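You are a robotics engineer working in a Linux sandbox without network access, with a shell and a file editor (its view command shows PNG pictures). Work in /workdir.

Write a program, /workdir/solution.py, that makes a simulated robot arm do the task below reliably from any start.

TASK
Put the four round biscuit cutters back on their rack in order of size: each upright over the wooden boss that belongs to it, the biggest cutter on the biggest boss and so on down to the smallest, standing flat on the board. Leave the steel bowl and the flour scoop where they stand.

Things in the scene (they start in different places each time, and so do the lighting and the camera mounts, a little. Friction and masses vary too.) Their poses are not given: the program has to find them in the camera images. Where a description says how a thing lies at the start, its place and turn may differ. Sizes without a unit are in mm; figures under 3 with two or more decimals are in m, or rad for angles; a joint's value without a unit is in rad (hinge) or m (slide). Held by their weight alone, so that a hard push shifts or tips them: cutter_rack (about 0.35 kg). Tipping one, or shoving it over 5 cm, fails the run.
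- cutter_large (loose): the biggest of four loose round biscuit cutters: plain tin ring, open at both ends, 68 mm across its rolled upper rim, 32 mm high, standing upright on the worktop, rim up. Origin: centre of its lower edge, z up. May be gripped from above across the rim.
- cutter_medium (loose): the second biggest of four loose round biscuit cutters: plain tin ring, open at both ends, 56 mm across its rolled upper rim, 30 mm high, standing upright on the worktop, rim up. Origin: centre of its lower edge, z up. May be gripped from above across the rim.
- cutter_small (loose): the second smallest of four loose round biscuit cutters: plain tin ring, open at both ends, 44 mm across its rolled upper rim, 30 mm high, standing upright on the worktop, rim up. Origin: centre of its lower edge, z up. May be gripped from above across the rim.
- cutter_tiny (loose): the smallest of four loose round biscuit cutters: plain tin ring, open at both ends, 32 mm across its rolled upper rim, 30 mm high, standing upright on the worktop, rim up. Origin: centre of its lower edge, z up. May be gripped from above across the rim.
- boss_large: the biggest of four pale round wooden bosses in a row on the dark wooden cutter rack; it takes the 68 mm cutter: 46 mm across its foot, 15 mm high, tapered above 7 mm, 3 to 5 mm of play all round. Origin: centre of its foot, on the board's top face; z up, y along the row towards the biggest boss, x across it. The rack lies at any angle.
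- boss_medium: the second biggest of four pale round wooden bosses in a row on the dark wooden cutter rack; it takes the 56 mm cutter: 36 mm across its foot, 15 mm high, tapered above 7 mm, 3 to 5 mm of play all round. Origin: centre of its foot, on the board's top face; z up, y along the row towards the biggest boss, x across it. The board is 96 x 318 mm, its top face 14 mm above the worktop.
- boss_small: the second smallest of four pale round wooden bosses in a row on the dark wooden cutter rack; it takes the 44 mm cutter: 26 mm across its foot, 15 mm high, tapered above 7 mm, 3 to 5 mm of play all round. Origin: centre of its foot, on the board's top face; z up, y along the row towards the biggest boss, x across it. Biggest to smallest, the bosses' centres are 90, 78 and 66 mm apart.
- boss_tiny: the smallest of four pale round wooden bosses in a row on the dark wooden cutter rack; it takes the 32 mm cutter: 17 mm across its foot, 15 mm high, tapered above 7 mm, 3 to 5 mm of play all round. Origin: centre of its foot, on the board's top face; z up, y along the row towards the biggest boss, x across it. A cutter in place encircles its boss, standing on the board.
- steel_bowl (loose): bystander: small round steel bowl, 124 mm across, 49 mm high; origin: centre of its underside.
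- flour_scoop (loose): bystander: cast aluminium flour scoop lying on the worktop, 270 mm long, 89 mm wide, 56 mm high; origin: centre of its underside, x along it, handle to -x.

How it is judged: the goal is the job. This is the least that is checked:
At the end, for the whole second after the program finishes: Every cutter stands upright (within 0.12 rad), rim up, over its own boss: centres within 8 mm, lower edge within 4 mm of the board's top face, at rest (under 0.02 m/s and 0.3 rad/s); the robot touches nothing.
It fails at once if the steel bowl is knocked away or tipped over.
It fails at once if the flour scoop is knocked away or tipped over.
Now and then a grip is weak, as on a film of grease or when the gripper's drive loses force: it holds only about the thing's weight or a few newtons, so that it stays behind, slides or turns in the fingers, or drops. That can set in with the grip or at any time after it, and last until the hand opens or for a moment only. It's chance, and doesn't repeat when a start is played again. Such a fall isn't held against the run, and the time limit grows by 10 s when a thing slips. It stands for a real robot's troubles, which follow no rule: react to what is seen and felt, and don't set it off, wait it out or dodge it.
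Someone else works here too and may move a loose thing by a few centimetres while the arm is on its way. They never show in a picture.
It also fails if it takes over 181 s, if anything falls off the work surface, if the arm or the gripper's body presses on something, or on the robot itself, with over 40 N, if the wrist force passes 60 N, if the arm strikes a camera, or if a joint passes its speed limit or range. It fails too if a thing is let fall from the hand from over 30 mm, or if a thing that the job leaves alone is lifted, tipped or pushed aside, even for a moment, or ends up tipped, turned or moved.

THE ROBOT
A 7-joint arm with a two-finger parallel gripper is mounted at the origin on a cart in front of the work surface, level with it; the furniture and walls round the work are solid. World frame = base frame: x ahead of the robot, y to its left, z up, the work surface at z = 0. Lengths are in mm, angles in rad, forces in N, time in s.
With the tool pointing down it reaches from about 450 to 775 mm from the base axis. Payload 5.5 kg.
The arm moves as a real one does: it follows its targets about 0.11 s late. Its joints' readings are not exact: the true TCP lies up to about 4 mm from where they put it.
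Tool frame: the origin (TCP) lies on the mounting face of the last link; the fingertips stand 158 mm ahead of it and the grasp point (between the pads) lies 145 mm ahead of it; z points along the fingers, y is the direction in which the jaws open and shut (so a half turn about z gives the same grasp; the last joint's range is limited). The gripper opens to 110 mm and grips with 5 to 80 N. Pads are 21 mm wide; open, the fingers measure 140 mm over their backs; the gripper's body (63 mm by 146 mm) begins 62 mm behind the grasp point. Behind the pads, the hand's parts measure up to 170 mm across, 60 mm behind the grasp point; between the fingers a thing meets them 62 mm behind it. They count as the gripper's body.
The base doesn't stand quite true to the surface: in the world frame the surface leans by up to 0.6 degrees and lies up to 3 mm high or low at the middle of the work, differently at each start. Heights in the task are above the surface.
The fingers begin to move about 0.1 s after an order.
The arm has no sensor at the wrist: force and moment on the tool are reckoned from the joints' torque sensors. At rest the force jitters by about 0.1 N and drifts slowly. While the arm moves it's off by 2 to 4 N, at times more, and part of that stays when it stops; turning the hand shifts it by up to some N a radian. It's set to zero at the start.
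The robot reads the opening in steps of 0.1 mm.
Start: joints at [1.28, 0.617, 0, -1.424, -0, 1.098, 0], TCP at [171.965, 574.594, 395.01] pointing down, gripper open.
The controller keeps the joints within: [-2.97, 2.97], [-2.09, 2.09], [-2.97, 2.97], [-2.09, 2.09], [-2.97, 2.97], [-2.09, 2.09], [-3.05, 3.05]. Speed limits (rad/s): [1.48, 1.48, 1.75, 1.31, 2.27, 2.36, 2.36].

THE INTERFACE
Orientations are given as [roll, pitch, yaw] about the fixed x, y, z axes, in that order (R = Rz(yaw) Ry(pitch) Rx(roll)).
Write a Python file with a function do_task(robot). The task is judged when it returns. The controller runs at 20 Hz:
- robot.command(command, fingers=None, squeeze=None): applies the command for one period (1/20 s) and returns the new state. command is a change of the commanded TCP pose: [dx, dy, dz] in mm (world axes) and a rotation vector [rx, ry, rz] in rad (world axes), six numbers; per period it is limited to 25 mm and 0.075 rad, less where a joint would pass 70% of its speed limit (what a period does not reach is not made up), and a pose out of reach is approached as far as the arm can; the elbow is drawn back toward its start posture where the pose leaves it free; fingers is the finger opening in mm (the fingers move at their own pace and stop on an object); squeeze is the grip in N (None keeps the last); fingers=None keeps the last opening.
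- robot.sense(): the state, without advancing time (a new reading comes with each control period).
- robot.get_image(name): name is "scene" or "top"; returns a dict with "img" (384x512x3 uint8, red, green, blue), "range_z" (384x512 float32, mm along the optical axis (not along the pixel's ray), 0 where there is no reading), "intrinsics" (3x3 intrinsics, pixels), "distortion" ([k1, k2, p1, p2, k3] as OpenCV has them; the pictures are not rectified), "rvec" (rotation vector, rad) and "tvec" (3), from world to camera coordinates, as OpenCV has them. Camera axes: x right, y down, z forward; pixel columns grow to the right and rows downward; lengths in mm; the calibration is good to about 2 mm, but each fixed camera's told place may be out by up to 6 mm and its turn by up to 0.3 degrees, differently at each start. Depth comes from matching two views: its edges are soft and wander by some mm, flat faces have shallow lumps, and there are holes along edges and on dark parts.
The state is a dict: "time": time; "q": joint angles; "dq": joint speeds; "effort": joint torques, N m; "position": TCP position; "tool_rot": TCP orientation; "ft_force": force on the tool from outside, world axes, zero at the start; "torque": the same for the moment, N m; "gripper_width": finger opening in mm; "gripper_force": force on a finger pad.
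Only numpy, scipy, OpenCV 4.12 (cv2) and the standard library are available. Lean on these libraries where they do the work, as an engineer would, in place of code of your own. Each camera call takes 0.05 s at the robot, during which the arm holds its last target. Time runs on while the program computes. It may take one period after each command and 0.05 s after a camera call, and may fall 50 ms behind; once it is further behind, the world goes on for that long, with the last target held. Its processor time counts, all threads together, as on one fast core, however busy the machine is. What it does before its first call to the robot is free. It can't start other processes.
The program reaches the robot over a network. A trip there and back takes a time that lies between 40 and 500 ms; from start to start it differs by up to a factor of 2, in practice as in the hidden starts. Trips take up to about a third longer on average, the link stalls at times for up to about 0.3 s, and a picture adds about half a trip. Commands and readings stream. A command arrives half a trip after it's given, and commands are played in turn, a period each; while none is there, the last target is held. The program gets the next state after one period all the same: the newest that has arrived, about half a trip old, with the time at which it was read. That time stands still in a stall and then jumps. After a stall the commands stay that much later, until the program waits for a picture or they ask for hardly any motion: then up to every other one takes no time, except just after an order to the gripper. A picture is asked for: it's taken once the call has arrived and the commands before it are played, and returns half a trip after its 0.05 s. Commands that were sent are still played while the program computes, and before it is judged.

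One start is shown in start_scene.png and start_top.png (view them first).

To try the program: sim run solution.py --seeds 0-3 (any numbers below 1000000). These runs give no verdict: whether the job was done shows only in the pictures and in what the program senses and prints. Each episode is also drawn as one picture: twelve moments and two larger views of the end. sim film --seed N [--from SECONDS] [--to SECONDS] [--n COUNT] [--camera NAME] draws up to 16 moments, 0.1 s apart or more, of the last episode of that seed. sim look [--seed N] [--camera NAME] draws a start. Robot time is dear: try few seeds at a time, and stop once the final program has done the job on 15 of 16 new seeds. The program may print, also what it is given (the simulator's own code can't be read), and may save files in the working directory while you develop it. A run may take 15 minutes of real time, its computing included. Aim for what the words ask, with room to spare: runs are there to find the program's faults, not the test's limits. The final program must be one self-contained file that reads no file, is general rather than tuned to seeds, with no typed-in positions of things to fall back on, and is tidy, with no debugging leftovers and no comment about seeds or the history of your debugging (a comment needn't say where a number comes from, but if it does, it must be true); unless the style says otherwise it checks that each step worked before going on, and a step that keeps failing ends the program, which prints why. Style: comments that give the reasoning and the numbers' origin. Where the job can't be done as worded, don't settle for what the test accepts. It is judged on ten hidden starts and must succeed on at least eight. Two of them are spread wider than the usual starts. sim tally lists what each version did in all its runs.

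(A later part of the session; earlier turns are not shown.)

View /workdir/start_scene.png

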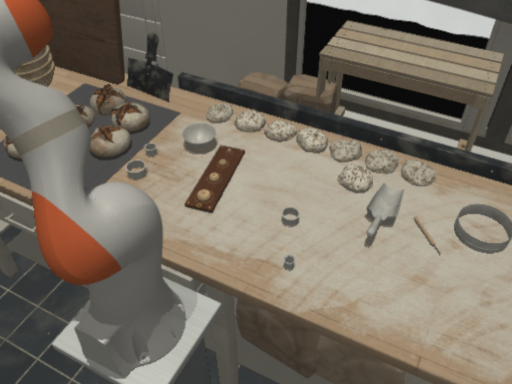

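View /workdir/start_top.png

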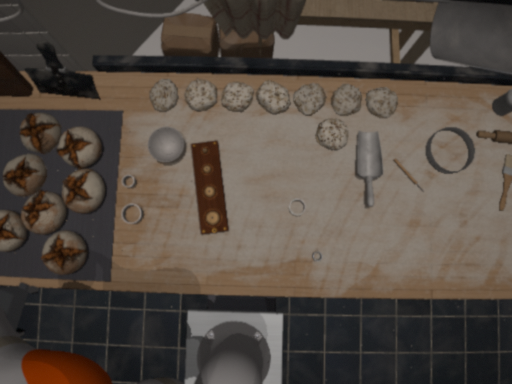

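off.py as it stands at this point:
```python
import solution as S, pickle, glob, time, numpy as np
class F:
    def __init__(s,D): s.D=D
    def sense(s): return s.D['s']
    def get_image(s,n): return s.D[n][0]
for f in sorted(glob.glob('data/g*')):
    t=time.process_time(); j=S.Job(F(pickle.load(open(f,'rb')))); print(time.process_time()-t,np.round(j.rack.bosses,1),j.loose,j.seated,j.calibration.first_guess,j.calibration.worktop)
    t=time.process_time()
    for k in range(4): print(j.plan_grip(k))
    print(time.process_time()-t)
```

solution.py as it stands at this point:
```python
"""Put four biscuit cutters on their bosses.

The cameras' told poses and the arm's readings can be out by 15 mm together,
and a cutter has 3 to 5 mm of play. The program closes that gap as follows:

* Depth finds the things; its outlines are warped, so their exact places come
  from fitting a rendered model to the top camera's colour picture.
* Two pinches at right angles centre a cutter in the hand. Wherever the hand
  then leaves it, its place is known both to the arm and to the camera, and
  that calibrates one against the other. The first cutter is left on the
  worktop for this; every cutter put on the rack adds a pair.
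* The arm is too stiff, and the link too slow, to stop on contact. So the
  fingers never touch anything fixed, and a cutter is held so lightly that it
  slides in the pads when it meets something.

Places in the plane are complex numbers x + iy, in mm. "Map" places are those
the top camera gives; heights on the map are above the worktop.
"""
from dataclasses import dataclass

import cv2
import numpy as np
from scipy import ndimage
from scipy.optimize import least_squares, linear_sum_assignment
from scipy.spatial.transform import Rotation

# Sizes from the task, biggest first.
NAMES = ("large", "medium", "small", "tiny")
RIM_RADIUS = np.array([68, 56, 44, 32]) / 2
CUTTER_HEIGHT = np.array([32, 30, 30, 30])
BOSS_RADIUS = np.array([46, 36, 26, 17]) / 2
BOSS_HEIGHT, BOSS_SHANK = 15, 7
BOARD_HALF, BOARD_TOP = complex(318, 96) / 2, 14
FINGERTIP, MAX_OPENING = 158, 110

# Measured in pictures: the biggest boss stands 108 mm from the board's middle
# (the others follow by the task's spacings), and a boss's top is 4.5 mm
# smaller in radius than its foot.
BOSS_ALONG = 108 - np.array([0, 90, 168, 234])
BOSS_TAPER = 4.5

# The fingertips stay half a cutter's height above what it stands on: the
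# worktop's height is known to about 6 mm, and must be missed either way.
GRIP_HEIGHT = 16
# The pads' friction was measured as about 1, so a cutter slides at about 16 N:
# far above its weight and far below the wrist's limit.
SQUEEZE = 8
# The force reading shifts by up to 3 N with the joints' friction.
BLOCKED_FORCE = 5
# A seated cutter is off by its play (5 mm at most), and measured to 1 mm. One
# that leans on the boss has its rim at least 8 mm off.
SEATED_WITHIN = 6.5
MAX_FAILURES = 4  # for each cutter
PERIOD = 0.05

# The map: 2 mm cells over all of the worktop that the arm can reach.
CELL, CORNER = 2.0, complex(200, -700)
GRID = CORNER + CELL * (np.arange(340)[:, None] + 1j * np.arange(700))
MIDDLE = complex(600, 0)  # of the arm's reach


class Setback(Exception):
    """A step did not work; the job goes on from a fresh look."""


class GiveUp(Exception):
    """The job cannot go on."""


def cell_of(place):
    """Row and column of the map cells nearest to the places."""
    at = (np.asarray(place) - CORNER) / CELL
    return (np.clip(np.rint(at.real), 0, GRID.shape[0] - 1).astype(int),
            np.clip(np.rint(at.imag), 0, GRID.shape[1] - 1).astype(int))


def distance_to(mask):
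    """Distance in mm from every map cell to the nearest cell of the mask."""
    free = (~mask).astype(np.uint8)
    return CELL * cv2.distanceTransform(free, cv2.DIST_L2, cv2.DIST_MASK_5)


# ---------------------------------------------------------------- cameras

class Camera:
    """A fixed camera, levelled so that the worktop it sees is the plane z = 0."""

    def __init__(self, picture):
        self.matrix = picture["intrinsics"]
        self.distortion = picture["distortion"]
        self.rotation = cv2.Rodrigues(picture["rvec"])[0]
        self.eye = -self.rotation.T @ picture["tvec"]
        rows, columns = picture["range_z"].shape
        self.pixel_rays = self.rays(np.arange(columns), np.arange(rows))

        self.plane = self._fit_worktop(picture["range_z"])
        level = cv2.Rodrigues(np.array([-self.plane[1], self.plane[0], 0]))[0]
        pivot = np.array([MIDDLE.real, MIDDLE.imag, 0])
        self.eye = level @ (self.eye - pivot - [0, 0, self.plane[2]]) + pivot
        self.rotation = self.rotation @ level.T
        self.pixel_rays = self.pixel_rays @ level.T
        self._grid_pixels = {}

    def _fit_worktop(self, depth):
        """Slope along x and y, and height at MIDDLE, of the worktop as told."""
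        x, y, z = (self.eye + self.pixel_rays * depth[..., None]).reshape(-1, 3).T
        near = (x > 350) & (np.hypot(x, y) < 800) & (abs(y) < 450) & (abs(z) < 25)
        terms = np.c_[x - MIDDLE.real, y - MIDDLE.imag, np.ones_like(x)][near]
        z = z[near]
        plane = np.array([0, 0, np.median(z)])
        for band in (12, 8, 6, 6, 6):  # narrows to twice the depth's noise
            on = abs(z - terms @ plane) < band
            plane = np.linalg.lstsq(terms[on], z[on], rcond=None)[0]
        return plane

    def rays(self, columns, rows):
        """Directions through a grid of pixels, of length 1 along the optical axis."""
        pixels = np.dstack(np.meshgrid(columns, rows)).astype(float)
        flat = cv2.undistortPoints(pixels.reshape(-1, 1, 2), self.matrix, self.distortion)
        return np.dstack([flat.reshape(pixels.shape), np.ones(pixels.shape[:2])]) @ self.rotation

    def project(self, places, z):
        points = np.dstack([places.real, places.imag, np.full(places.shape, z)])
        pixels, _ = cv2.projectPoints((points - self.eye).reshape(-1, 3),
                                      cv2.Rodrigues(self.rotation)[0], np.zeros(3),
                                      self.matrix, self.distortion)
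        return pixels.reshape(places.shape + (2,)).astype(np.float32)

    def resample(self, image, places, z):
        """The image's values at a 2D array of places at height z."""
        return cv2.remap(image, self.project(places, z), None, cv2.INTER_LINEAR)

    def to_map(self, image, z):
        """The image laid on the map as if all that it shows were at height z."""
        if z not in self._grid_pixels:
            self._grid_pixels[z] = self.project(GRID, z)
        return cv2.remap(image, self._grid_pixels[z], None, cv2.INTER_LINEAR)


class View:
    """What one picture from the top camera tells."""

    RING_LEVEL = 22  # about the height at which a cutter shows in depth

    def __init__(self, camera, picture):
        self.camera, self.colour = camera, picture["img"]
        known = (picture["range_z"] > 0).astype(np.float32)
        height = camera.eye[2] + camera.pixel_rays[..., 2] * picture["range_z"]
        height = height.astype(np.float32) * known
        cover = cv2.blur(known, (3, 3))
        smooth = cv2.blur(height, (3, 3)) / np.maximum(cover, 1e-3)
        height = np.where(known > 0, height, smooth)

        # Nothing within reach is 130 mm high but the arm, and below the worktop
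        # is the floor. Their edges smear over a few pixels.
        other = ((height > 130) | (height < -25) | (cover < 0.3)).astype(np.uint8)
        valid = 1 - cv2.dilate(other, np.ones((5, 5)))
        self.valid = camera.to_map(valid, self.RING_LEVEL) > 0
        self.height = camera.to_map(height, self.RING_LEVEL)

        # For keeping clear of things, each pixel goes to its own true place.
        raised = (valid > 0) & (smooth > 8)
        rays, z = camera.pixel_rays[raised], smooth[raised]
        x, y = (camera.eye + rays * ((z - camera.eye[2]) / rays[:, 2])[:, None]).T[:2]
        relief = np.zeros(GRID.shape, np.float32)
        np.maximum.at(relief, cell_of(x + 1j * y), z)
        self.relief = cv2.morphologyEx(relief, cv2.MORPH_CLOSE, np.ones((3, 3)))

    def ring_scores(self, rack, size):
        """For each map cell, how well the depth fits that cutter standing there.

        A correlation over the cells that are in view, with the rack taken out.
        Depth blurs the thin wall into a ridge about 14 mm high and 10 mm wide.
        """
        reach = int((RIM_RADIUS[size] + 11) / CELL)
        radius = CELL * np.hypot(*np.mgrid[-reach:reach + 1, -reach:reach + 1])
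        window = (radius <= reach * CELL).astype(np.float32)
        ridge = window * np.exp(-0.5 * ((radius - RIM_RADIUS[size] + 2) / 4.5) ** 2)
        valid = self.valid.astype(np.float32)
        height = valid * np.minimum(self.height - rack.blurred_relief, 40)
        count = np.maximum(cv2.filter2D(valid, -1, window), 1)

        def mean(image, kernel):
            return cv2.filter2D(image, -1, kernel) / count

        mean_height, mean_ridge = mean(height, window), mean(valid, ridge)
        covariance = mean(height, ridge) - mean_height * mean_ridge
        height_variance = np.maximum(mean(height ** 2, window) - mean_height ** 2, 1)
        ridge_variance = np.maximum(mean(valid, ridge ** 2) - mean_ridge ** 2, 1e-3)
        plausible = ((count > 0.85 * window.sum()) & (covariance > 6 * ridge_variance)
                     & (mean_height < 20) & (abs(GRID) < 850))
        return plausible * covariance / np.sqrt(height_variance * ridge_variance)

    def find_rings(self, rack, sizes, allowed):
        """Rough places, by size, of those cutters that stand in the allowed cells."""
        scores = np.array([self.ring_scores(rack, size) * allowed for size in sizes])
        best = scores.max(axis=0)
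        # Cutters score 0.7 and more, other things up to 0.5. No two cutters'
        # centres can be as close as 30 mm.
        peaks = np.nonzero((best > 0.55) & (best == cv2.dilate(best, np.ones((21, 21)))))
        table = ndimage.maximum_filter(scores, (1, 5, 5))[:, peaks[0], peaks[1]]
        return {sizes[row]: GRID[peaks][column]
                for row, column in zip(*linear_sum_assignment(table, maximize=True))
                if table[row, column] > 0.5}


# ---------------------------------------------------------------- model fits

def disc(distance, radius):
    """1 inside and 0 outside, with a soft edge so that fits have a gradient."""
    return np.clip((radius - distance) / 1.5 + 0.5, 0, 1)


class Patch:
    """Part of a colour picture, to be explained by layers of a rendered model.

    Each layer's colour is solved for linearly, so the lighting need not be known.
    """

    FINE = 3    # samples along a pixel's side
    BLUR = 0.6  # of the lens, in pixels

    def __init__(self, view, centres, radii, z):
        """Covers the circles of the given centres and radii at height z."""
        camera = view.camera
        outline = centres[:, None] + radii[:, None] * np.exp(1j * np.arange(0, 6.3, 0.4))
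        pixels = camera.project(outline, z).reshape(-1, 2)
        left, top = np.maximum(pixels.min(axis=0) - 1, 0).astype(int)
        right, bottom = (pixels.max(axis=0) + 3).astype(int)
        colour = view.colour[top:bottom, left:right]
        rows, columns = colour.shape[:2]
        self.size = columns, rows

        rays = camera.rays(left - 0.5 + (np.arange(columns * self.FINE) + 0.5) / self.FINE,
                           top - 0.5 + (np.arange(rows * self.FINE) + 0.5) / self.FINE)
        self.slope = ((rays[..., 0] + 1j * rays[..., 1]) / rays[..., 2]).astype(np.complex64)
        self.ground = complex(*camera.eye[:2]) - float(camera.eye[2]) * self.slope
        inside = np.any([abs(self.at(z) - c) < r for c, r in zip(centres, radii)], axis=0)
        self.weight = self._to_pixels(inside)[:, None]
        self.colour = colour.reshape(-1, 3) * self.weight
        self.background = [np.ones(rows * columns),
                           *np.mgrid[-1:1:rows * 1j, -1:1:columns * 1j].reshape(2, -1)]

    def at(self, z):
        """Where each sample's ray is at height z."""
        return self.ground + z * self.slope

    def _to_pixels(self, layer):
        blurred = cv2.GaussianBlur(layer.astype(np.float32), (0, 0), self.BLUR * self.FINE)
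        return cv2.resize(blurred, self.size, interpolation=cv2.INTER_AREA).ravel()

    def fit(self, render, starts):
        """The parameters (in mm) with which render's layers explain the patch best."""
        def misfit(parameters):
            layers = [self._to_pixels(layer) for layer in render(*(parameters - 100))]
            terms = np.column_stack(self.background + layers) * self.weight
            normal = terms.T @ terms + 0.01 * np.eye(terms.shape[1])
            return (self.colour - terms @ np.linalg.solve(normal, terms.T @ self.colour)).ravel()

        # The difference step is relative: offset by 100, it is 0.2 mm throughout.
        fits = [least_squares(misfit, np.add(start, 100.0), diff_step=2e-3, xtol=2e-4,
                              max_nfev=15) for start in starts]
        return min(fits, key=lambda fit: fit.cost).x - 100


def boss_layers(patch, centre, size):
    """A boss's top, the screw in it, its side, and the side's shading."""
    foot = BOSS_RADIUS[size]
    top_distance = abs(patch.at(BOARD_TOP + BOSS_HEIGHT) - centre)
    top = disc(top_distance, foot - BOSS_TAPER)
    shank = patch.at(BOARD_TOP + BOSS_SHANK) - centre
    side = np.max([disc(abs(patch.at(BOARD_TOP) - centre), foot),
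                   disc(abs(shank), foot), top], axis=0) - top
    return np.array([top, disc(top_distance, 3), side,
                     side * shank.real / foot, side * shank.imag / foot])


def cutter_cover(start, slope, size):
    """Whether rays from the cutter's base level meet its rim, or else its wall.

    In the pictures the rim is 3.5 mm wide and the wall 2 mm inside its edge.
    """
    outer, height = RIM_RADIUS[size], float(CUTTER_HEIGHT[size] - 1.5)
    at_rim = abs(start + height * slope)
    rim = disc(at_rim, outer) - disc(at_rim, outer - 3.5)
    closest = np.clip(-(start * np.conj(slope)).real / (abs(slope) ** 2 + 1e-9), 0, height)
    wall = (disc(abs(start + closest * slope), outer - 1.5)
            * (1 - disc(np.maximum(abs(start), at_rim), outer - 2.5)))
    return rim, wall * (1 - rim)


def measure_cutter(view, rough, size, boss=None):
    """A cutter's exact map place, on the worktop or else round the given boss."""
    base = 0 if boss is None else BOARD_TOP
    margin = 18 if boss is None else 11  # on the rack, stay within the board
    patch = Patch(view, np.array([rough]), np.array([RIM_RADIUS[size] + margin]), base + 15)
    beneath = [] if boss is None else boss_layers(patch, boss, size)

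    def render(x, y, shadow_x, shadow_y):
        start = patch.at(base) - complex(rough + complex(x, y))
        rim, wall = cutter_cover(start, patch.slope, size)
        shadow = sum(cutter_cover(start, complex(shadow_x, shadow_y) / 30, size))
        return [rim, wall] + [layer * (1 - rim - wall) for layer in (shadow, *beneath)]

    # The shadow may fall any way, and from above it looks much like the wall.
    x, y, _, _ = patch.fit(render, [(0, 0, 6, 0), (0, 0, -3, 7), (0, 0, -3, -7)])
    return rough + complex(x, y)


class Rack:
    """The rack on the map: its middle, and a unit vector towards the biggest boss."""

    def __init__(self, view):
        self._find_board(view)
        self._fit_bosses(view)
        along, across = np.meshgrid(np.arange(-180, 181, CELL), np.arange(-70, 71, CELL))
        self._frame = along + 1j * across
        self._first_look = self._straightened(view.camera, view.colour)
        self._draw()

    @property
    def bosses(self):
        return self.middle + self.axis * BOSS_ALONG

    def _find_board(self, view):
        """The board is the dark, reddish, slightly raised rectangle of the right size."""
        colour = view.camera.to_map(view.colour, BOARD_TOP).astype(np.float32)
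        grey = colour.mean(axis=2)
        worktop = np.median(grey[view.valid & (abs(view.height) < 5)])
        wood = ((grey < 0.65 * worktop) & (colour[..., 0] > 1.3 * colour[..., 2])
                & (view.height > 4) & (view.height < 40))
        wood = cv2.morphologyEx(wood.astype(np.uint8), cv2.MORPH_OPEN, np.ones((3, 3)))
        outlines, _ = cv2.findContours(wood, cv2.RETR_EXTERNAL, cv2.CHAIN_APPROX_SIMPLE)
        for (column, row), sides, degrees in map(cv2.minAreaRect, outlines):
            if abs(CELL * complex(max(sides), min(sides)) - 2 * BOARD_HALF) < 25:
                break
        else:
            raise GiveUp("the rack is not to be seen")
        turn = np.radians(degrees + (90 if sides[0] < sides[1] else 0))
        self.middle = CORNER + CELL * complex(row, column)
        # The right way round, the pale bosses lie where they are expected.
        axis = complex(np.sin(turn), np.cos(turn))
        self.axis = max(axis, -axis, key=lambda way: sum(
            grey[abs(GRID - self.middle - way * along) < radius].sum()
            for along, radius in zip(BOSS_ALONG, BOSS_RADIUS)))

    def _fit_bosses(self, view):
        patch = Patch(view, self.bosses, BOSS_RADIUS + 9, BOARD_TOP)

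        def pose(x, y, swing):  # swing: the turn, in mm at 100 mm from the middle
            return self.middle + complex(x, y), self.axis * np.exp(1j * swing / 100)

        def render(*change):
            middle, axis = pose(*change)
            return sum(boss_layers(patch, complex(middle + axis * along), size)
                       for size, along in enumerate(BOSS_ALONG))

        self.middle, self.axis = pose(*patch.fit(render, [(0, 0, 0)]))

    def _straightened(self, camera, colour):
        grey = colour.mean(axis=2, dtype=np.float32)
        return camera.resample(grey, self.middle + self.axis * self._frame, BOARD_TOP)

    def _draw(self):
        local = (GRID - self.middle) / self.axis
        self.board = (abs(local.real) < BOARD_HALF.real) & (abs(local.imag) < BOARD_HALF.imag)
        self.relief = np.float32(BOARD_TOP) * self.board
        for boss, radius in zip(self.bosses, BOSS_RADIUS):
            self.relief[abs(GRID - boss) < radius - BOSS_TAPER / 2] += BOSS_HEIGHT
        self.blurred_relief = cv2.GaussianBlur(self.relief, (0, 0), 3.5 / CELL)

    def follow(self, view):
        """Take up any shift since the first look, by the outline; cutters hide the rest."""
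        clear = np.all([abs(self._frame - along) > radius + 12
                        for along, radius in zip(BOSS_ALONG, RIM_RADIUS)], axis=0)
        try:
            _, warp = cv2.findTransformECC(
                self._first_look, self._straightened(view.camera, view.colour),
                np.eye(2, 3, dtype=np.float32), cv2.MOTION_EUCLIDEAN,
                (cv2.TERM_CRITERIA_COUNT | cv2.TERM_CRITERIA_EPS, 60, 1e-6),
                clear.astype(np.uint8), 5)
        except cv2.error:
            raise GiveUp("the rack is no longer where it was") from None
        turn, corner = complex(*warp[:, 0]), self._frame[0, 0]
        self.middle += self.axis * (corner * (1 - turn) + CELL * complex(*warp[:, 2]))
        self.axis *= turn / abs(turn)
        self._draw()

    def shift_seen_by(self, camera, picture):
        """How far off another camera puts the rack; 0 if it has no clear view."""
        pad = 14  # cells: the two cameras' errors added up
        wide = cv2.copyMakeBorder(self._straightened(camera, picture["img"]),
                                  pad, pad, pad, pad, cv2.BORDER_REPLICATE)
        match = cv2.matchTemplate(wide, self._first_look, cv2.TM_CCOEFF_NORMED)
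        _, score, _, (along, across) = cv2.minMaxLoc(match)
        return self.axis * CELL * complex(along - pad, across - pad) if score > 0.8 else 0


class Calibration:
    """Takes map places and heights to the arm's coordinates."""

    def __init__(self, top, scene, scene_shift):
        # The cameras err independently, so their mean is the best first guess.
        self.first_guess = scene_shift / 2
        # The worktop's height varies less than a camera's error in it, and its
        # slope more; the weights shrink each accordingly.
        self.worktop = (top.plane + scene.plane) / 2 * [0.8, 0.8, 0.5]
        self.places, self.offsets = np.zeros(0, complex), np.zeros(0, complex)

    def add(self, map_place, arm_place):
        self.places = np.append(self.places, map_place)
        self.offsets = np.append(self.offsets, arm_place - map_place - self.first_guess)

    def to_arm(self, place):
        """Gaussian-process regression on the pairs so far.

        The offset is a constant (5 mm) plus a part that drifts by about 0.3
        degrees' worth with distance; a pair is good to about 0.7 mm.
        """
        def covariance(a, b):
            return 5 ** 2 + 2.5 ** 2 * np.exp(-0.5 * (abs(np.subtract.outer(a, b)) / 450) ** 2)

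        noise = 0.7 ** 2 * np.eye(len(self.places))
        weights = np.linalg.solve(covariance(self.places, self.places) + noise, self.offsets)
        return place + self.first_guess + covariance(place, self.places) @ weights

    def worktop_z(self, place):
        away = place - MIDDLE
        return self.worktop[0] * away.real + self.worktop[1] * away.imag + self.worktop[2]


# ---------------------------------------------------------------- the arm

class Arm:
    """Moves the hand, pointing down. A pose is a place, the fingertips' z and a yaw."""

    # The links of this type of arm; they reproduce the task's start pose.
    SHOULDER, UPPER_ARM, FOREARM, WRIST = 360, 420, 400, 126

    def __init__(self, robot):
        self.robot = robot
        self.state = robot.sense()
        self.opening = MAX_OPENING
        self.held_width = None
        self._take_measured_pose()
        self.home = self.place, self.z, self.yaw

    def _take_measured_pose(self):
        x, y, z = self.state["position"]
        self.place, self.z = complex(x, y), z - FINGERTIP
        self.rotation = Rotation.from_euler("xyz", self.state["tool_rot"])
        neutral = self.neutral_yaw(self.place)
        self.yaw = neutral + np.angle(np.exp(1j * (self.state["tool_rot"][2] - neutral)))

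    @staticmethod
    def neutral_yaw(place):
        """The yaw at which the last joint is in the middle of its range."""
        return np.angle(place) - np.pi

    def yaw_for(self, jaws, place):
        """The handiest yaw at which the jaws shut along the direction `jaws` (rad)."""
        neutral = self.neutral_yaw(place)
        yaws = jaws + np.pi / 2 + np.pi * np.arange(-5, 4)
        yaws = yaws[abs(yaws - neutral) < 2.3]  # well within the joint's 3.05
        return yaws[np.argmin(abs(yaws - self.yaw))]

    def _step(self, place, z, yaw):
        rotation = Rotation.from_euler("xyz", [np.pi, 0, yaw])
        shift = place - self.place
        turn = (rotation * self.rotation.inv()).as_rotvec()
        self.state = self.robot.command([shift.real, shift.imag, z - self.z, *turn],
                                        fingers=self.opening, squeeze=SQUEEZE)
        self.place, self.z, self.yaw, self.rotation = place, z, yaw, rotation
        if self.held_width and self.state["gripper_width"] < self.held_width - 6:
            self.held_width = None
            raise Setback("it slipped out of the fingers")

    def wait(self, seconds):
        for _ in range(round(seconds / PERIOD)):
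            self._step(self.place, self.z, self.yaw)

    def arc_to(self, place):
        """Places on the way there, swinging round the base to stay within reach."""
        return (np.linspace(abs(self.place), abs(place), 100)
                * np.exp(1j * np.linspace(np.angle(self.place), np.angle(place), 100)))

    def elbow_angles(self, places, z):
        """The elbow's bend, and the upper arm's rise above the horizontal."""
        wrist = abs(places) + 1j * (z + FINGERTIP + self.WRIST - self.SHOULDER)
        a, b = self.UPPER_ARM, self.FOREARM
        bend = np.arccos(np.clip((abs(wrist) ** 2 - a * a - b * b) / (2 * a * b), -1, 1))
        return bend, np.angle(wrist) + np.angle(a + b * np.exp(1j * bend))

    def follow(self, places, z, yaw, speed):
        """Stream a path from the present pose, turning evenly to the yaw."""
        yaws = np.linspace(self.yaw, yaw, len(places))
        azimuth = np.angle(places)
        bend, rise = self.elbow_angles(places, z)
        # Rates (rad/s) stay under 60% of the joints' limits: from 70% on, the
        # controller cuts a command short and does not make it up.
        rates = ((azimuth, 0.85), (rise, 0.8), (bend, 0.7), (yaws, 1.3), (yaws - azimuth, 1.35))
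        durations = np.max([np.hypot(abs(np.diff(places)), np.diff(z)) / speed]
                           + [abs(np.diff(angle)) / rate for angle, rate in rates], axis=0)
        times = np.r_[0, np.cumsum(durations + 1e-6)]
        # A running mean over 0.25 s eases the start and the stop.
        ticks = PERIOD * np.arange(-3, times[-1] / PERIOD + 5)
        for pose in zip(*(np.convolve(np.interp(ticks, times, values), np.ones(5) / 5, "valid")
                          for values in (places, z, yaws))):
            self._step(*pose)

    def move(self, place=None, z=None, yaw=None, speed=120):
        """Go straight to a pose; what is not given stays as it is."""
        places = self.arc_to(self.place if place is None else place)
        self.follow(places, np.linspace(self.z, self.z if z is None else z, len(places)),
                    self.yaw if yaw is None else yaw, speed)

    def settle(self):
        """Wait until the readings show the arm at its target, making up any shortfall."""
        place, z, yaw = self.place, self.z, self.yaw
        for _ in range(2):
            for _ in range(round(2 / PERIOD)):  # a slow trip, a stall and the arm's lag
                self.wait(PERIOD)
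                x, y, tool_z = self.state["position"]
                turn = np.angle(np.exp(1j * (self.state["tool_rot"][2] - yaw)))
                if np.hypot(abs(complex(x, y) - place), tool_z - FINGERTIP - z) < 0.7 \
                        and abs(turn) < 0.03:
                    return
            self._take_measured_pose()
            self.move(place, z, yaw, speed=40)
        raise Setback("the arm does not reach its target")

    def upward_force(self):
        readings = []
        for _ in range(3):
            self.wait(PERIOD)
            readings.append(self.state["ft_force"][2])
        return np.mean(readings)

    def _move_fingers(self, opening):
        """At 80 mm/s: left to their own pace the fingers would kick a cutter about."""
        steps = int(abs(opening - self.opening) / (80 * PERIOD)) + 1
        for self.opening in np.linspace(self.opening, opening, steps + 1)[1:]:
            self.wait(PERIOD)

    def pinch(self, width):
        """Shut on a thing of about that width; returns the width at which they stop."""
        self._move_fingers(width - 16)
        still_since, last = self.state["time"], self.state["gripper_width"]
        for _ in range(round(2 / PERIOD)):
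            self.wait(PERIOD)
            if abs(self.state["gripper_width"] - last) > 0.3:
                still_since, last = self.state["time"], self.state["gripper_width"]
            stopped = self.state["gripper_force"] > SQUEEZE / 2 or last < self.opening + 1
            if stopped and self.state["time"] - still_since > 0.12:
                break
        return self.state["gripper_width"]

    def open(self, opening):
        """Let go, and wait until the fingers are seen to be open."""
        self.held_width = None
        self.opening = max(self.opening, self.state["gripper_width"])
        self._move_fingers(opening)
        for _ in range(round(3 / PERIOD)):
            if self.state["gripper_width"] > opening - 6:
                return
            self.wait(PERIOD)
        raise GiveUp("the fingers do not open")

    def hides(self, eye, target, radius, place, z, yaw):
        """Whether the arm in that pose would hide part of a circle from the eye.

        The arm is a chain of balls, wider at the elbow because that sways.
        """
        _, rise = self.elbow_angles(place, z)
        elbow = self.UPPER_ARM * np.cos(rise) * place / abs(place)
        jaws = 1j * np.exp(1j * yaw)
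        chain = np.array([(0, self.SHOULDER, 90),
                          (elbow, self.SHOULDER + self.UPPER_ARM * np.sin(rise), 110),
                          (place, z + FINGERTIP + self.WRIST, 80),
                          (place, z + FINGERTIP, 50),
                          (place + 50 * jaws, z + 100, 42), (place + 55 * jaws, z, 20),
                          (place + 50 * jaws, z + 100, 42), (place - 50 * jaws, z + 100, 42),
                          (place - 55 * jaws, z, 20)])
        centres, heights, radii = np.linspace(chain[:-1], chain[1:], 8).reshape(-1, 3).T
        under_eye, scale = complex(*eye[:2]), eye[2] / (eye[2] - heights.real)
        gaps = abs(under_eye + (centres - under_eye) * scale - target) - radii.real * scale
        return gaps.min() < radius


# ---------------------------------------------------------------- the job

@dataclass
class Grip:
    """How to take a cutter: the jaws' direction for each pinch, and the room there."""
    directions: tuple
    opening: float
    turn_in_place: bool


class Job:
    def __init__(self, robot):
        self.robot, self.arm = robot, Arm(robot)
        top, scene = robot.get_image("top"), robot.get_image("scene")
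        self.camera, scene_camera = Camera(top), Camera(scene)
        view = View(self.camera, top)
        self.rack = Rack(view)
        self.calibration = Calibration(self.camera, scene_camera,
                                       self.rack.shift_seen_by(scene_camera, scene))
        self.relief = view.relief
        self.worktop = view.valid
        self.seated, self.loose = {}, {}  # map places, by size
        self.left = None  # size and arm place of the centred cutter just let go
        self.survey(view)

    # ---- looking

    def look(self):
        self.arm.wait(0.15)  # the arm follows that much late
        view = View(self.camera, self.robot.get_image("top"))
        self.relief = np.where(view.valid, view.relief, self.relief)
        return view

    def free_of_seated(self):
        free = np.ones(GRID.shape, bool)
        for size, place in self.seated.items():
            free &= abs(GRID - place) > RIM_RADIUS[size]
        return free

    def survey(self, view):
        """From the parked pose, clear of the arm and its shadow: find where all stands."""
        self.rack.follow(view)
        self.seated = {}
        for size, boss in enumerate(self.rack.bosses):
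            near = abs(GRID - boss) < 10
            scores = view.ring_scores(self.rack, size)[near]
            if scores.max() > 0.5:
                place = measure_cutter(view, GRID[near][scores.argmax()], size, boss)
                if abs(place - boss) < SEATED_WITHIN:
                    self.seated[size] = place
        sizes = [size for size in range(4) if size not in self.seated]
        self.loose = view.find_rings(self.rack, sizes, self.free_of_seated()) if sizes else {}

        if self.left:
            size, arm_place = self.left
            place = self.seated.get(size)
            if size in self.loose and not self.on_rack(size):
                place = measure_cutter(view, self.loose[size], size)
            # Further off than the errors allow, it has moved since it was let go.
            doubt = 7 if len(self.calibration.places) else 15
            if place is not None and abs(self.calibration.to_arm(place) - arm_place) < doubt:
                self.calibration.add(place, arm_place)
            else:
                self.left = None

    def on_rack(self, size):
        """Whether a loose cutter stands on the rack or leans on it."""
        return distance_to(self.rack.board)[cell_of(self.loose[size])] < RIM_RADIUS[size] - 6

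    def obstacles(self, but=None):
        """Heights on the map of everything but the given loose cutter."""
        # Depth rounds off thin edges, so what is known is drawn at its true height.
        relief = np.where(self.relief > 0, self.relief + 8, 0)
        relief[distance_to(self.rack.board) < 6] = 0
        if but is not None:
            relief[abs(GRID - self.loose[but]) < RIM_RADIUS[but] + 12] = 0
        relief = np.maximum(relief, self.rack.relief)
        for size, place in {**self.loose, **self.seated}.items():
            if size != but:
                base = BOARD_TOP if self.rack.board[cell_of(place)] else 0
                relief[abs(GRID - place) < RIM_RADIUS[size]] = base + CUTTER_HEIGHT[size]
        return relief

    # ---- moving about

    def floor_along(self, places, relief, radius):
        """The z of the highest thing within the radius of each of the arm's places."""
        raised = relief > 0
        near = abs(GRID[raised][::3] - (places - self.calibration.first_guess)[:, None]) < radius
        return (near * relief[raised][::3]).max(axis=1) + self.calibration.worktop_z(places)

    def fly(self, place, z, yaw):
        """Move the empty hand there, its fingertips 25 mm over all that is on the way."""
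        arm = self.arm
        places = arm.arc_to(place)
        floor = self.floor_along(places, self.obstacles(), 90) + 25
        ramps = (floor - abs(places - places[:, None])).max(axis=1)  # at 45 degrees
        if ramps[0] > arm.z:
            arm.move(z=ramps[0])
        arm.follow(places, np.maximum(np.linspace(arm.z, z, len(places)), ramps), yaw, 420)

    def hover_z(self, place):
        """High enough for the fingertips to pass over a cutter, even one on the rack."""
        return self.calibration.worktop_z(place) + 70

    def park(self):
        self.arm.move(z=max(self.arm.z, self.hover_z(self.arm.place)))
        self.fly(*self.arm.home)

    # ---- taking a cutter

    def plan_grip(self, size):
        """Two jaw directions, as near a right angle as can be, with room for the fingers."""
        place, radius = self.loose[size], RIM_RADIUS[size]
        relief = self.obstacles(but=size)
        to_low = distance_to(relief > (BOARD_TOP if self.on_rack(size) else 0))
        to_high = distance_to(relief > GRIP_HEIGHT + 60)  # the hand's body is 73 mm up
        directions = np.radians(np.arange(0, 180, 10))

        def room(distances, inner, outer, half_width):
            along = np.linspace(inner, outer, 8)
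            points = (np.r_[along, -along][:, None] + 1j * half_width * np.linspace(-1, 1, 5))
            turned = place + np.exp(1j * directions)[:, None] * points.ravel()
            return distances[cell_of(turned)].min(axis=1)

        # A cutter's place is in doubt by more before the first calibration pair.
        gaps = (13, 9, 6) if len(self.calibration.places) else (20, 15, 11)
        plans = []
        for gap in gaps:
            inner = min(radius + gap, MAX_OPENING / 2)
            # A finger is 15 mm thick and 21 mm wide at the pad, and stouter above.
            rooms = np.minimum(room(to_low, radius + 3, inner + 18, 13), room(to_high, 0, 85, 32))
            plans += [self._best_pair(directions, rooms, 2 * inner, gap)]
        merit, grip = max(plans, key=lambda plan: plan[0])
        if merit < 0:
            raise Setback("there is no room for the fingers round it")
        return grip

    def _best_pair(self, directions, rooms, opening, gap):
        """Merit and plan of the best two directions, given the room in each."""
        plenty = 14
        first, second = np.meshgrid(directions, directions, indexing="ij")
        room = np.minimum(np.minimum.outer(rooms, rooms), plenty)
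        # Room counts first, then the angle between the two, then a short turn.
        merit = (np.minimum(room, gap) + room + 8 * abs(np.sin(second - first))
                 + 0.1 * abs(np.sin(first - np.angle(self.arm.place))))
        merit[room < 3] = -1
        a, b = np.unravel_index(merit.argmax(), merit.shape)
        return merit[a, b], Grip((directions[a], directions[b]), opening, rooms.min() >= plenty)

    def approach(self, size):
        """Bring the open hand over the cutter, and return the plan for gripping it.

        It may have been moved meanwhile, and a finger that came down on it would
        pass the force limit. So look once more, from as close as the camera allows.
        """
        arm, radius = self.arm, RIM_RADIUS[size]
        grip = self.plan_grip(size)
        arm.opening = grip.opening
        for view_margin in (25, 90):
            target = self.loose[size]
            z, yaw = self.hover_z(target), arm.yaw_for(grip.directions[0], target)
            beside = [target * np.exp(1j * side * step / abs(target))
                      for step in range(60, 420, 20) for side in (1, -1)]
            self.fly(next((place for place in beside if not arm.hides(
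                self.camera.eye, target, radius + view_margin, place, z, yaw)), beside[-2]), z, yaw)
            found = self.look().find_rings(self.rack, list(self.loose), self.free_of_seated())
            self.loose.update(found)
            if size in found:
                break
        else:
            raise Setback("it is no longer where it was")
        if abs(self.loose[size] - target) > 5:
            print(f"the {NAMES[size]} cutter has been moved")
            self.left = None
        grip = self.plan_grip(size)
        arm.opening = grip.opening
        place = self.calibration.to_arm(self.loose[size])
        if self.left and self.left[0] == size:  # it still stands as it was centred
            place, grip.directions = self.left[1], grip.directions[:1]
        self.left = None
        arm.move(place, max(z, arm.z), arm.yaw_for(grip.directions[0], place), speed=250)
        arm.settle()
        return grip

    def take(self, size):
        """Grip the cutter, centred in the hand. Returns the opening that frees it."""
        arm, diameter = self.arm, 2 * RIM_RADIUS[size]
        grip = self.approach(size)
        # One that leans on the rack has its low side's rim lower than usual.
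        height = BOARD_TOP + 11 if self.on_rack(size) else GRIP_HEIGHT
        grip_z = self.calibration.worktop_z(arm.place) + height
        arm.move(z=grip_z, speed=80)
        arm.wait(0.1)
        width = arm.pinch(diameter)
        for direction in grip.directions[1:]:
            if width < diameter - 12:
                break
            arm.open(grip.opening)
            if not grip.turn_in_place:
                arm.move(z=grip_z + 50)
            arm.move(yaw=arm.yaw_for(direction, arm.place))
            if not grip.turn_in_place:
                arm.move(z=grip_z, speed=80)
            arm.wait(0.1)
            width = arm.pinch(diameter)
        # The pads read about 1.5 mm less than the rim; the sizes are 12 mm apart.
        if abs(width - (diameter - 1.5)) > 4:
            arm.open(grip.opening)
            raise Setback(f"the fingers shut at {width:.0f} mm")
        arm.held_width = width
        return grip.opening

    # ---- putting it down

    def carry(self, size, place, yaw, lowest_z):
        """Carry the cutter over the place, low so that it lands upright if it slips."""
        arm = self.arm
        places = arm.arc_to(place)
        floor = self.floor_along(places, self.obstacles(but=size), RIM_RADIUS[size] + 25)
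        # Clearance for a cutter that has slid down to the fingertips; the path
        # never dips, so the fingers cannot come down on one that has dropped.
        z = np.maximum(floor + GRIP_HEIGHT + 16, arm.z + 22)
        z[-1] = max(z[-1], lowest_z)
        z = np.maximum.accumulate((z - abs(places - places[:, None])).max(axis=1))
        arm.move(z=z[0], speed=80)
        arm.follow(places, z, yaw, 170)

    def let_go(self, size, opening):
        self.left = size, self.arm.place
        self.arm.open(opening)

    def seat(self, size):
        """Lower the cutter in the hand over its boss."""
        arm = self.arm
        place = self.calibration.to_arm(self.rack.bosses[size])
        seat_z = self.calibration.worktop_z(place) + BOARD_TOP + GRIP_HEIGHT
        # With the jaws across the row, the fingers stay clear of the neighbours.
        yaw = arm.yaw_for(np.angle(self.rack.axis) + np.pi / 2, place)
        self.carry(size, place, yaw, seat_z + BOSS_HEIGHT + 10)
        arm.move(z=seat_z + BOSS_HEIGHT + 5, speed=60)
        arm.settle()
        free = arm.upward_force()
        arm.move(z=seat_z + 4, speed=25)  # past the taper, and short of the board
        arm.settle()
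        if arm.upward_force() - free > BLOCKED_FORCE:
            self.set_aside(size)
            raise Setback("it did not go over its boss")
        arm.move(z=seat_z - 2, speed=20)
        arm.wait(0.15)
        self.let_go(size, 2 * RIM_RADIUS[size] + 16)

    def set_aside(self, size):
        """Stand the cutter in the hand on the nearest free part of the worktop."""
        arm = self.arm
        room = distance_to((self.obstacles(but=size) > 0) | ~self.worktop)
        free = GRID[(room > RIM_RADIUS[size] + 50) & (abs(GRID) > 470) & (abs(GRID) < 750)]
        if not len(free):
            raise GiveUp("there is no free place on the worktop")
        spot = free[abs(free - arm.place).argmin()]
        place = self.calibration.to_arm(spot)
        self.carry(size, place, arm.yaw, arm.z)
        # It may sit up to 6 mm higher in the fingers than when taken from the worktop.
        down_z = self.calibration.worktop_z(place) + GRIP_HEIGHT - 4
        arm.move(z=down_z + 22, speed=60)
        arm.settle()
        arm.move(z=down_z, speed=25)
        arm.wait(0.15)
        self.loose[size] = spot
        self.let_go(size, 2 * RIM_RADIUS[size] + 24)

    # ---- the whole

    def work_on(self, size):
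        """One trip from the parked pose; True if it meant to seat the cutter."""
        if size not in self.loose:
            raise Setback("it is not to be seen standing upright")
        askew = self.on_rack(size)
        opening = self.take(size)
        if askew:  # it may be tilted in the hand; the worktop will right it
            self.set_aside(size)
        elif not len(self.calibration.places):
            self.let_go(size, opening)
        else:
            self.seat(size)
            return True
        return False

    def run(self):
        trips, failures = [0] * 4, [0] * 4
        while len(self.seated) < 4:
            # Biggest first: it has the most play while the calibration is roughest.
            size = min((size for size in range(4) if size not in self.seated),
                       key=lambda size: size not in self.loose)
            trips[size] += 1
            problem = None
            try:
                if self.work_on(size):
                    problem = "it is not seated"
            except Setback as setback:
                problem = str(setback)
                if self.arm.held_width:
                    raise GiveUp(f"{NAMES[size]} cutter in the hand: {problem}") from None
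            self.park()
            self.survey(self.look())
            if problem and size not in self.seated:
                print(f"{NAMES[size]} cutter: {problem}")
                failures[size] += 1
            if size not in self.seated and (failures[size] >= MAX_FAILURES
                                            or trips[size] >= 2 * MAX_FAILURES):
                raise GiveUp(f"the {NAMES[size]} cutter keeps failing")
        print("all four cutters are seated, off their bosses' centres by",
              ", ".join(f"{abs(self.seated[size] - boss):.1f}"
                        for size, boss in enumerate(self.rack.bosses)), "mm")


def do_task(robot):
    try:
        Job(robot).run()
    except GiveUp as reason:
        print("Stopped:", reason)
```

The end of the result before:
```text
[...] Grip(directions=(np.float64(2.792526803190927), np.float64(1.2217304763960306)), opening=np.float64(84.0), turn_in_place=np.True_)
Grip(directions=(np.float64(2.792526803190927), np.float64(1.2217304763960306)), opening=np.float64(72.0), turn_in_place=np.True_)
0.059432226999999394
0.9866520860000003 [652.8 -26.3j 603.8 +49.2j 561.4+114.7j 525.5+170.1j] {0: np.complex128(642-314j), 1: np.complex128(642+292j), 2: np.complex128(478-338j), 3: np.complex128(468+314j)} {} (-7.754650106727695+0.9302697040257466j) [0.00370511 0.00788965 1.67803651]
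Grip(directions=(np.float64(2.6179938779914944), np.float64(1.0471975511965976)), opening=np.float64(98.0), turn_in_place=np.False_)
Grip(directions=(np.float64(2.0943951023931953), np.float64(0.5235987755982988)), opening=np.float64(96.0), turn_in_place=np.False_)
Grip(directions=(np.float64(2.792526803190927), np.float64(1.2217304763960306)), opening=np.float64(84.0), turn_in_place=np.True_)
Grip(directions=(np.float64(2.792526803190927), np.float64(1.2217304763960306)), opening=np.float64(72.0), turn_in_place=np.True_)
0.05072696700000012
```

```bash
cd /workdir; python3 - <<'E'
s=open('solution.py').read()
s=s.replace('''        grey = colour.mean(axis=2, dtype=np.float32)
        return camera.resample(grey, self.middle + self.axis * self._frame, BOARD_TOP)''','''        """The rack in its own frame. Its sides are dark too, so its outline is half way up."""
        grey = colour.mean(axis=2, dtype=np.float32)
        return camera.resample(grey, self.middle + self.axis * self._frame, BOARD_TOP / 2)''')
open('solution.py','w').write(s)
E
OMP_NUM_THREADS=1 python3 off.py | grep -o '{} .*'; cat solution.py dbg_tail.py > dbg.py; time sim run dbg.py --seeds 0-1
```

```text
{} (-4.8795458610596345-1.479875734585776j) [-3.01266650e-03  6.89681327e-03  3.06158019e+00]
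{} (3.467349107601462-2.231028947821014j) [-0.00713995  0.00274698 -1.9894935 ]
{} (-0.9872779290067103+1.7393338641262124j) [ 8.73095628e-03  3.88018275e-04 -5.09325958e-01]
{} (-5.237637852932863+2.5626450635085662j) [0.00370511 0.00788965 1.67803651]
seed 0: ran (99.15 s, 4.82 s of it while the program computed)
  peaks (forces smoothed over 0.04 s; joint_speed as a share of its limit): {'wrist_N': 16.89, 'joint_speed': 0.52}
  printed:
       1.2 survey rack (558.3,-90.3) -1.474 seated {} loose {0: '(546.0,300.0)', 1: '(498.0,-372.0)', 2: '(586.0,-322.0)', 3: '(388.0,254.0)'} off [] guess (-4.9,-1.5)[-3.0000e-03  6.9000e-03  3.0616e+00]
       4.4 approach 0 (546.0,300.0) [150.  20.] open 108 inplace False
       6.6 pinch 66.8
      11.1 pinch 67.1
      11.9 let_go fzmax 1.1
      16.0 survey rack (558.3,-90.3) -1.474 seated {} loose {0: '(544.0,300.0)', 1: '(498.0,-372.0)', 2: '(584.0,-324.0)', 3: '(388.0,254.0)'} off ['(1.8,-0.2)']
      18.9 approach 0 (544.0,300.0) [150.] open 94 inplace False
      20.9 pinch 66.8
      25.7 upward_force 0.6
      27.3 upward_force -0.3
      28.7 let_go fzmax 17.4
      33.0 survey rack (558.3,-90.3) -1.474 seated {0: '(-0.1,-0.1)'} loose {1: '(496.0,-372.0)', 2: '(584.0,-322.0)', 3: '(390.0,254.0)'} off ['(1.8,-0.1)']
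      39.1 approach 1 (500.0,-370.0) [ 50. 140.] open 82 inplace True
      41.2 pinch 54.4
      44.4 pinch 54.8
      48.1 upward_force 0.3
      49.4 upward_force 0.6
      50.7 let_go fzmax 16.9
      55.2 survey rack (558.3,-90.3) -1.474 seated {0: '(-0.2,-0.2)', 1: '(1.3,2.5)'} loose {2: '(586.0,-324.0)', 3: '(390.0,254.0)'} off ['(0.4,-2.7)']
      61.2 approach 2 (586.0,-324.0) [ 50. 140.] open 70 inplace True
      63.4 pinch 42.7
      66.6 pinch 42.9
      70.4 upward_force 1.4
      71.8 upward_force -0.4
      73.2 let_go fzmax 17.8
      77.4 survey rack (558.3,-90.3) -1.474 seated {0: '(-0.2,-0.1)', 1: '(1.4,2.5)', 2: '(0.1,2.1)'} loose {3: '(388.0,252.0)'} off ['(1.0,-3.5)']
      80.4 approach 3 (390.0,254.0) [140.  50.] open 58 inplace False
      82.3 pinch 30.2
      87.1 pinch 29.5
      90.7 upward_force -0.8
      92.0 upward_force -0.7
      93.4 let_go fzmax 2.0
      97.7 survey rack (558.3,-90.3) -1.474 seated {0: '(-0.2,-0.1)', 1: '(1.3,2.5)', 2: '(0.2,1.9)', 3: '(-1.1,0.7)'} loose {} off ['(2.2,-2.9)']
    all four cutters are seated, off their bosses' centres by 0.2, 2.9, 1.9, 1.3 mm
    saved r_561_5556
seed 1: ran (96.98 s, 4.04 s of it while the program computed)
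  peaks (forces smoothed over 0.04 s; joint_speed as a share of its limit): {'wrist_N': 17.17, 'joint_speed': 0.53}
  printed:
       1.3 survey rack (653.6,65.6) -1.898 seated {} loose {0: '(388.0,208.0)', 1: '(544.0,280.0)', 2: '(592.0,-280.0)', 3: '(474.0,-306.0)'} off [] guess (3.5,-2.2)[-0.0071  0.0027 -1.9895]
       4.2 approach 0 (388.0,208.0) [130.  40.] open 108 inplace False
       6.3 pinch 66.8
      11.4 pinch 66.8
      12.2 let_go fzmax 1.4
      16.0 survey rack (653.6,65.6) -1.898 seated {} loose {0: '(386.0,214.0)', 1: '(544.0,282.0)', 2: '(592.0,-278.0)', 3: '(472.0,-306.0)'} off ['(2.6,-6.2)']
      18.8 approach 0 (384.0,216.0) [130.] open 94 inplace False
      20.8 pinch 66.8
      24.5 upward_force 0.2
      25.8 upward_force 0.6
      27.1 let_go fzmax 18.5
      31.0 survey rack (653.6,65.6) -1.898 seated {0: '(1.9,2.4)'} loose {1: '(542.0,284.0)', 2: '(592.0,-278.0)', 3: '(474.0,-304.0)'} off ['(0.5,-8.2)']
      33.9 approach 1 (542.0,284.0) [130.  40.] open 82 inplace True
      35.9 pinch 54.9
      39.0 pinch 54.5
      42.6 upward_force 0.3
      44.0 upward_force 1.4
      45.2 let_go fzmax 2.2
      50.0 survey rack (653.6,65.6) -1.898 seated {0: '(2.0,2.4)', 1: '(0.6,2.2)'} loose {2: '(592.0,-278.0)', 3: '(474.0,-306.0)'} off ['(0.4,-10.0)']
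      55.7 approach 2 (594.0,-278.0) [ 60. 150.] open 70 inplace True
      57.8 pinch 42.9
      61.0 pinch 42.9
      65.4 upward_force 0.8
      66.7 upward_force 0.5
      68.0 let_go fzmax 2.0
      72.3 survey rack (653.6,65.6) -1.897 seated {0: '(1.9,2.4)', 1: '(0.6,2.2)', 2: '(0.3,0.9)'} loose {3: '(472.0,-306.0)'} off ['(0.4,-9.9)']
      78.0 approach 3 (474.0,-304.0) [ 50. 140.] open 58 inplace True
      80.1 pinch 29.9
      83.4 pinch 29.9
      88.8 upward_force 1.1
      90.1 upward_force 0.5
      91.3 let_go fzmax 10.7
      95.6 survey rack (653.6,65.6) -1.898 seated {0: '(2.1,2.5)', 1: '(0.7,2.3)', 2: '(0.4,1.0)', 3: '(-1.0,-3.1)'} loose {} off ['(1.6,-6.5)']
    all four cutters are seated, off their bosses' centres by 3.3, 2.4, 1.1, 3.2 mm
    saved r_619_5244
seed 0 drawn, picture: /workdir/pics/film_8_0.png
seed 1 drawn, picture: /workdir/pics/film_8_1.png
2 run

real	4m21.925s
user	0m0.033s
sys	0m0.004s
```

View /workdir/pics/film_8_1.png

```bash
cd /workdir; cat > an.py <<'E'
import solution as S, pickle, sys, numpy as np, cv2
rows=[]
for n in sys.argv[1:]:
    log,pics=pickle.load(open('data/%s.pkl'%n,'rb'))
    cam=S.Camera(pics[0][2]); rack=S.Rack(S.View(cam,pics[0][2]))
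    v=S.View(cam,pics[-1][2]); rack.follow(v)
    a,b=np.meshgrid(np.arange(-170,170,.4),np.arange(-55,55,.4)); P=rack.middle+rack.axis*(a+1j*b)
    im=cv2.remap(v.colour,cam.project(P,42),None,cv2.INTER_CUBIC); im=np.clip(im*1.4,0,255).astype(np.uint8)[...,::-1].copy()
    h=(v.height-rack.blurred_relief)[S.cell_of(P)]
    for k,boss in enumerate(rack.bosses):
        near=abs(S.GRID-boss)<10; sc=v.ring_scores(rack,k)[near]; p=S.measure_cutter(v,S.GRID[near][sc.argmax()],k,boss)
        print(k,round(sc.max(),2),np.round(p-boss,1),np.round(S.GRID[near][sc.argmax()]-boss,1), 'empty score',S.View(cam,pics[0][2]).ring_scores(rack,k)[near].max().round(2))
        l=(p-rack.middle)/rack.axis; c=(int((l.real+170)/.4),int((l.imag+55)/.4)); cv2.circle(im,c,int((S.RIM_RADIUS[k]-1.7)/.4),(0,255,0),1)
    rows.append(np.hstack([im,cv2.applyColorMap(np.clip((h+10)*6,0,255).astype(np.uint8),cv2.COLORMAP_TURBO)]))
cv2.imwrite('pics/z.png',np.vstack(rows))
E
python3 an.py r_561_5556 r_619_5244
```

View /workdir/pics/z.png

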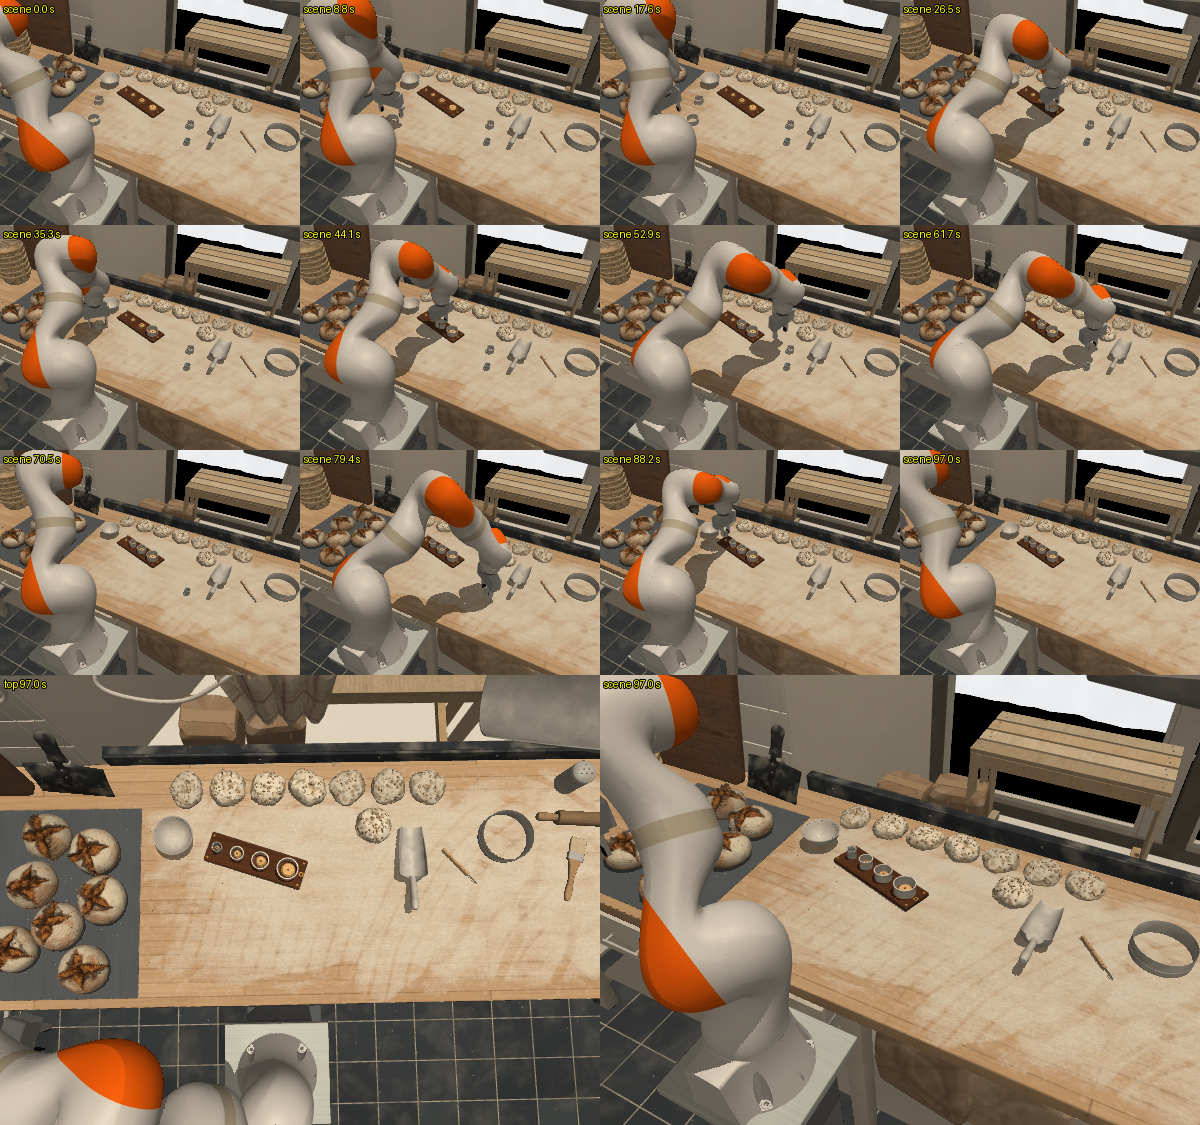

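```text
0 0.84 (-0.2-0.1j) (1.2-2.2j) empty score -0.0
1 0.79 (1.4+2.5j) (-0+0.2j) empty score 0.0
2 0.85 (0.2+2j) (1.5+0.6j) empty score 0.0
3 0.8 (-1.1+0.7j) (-2.1+2.9j) empty score 0.0
0 0.77 (2.1+2.5j) (1.1+2.7j) empty score 0.0
1 0.68 (0.7+2.3j) (4.2+3.4j) empty score -0.0
2 0.78 (0.4+1j) (3.2+3.6j) empty score -0.0
3 0.77 (-1-3.1j) (2+1.1j) empty score 0.0
```

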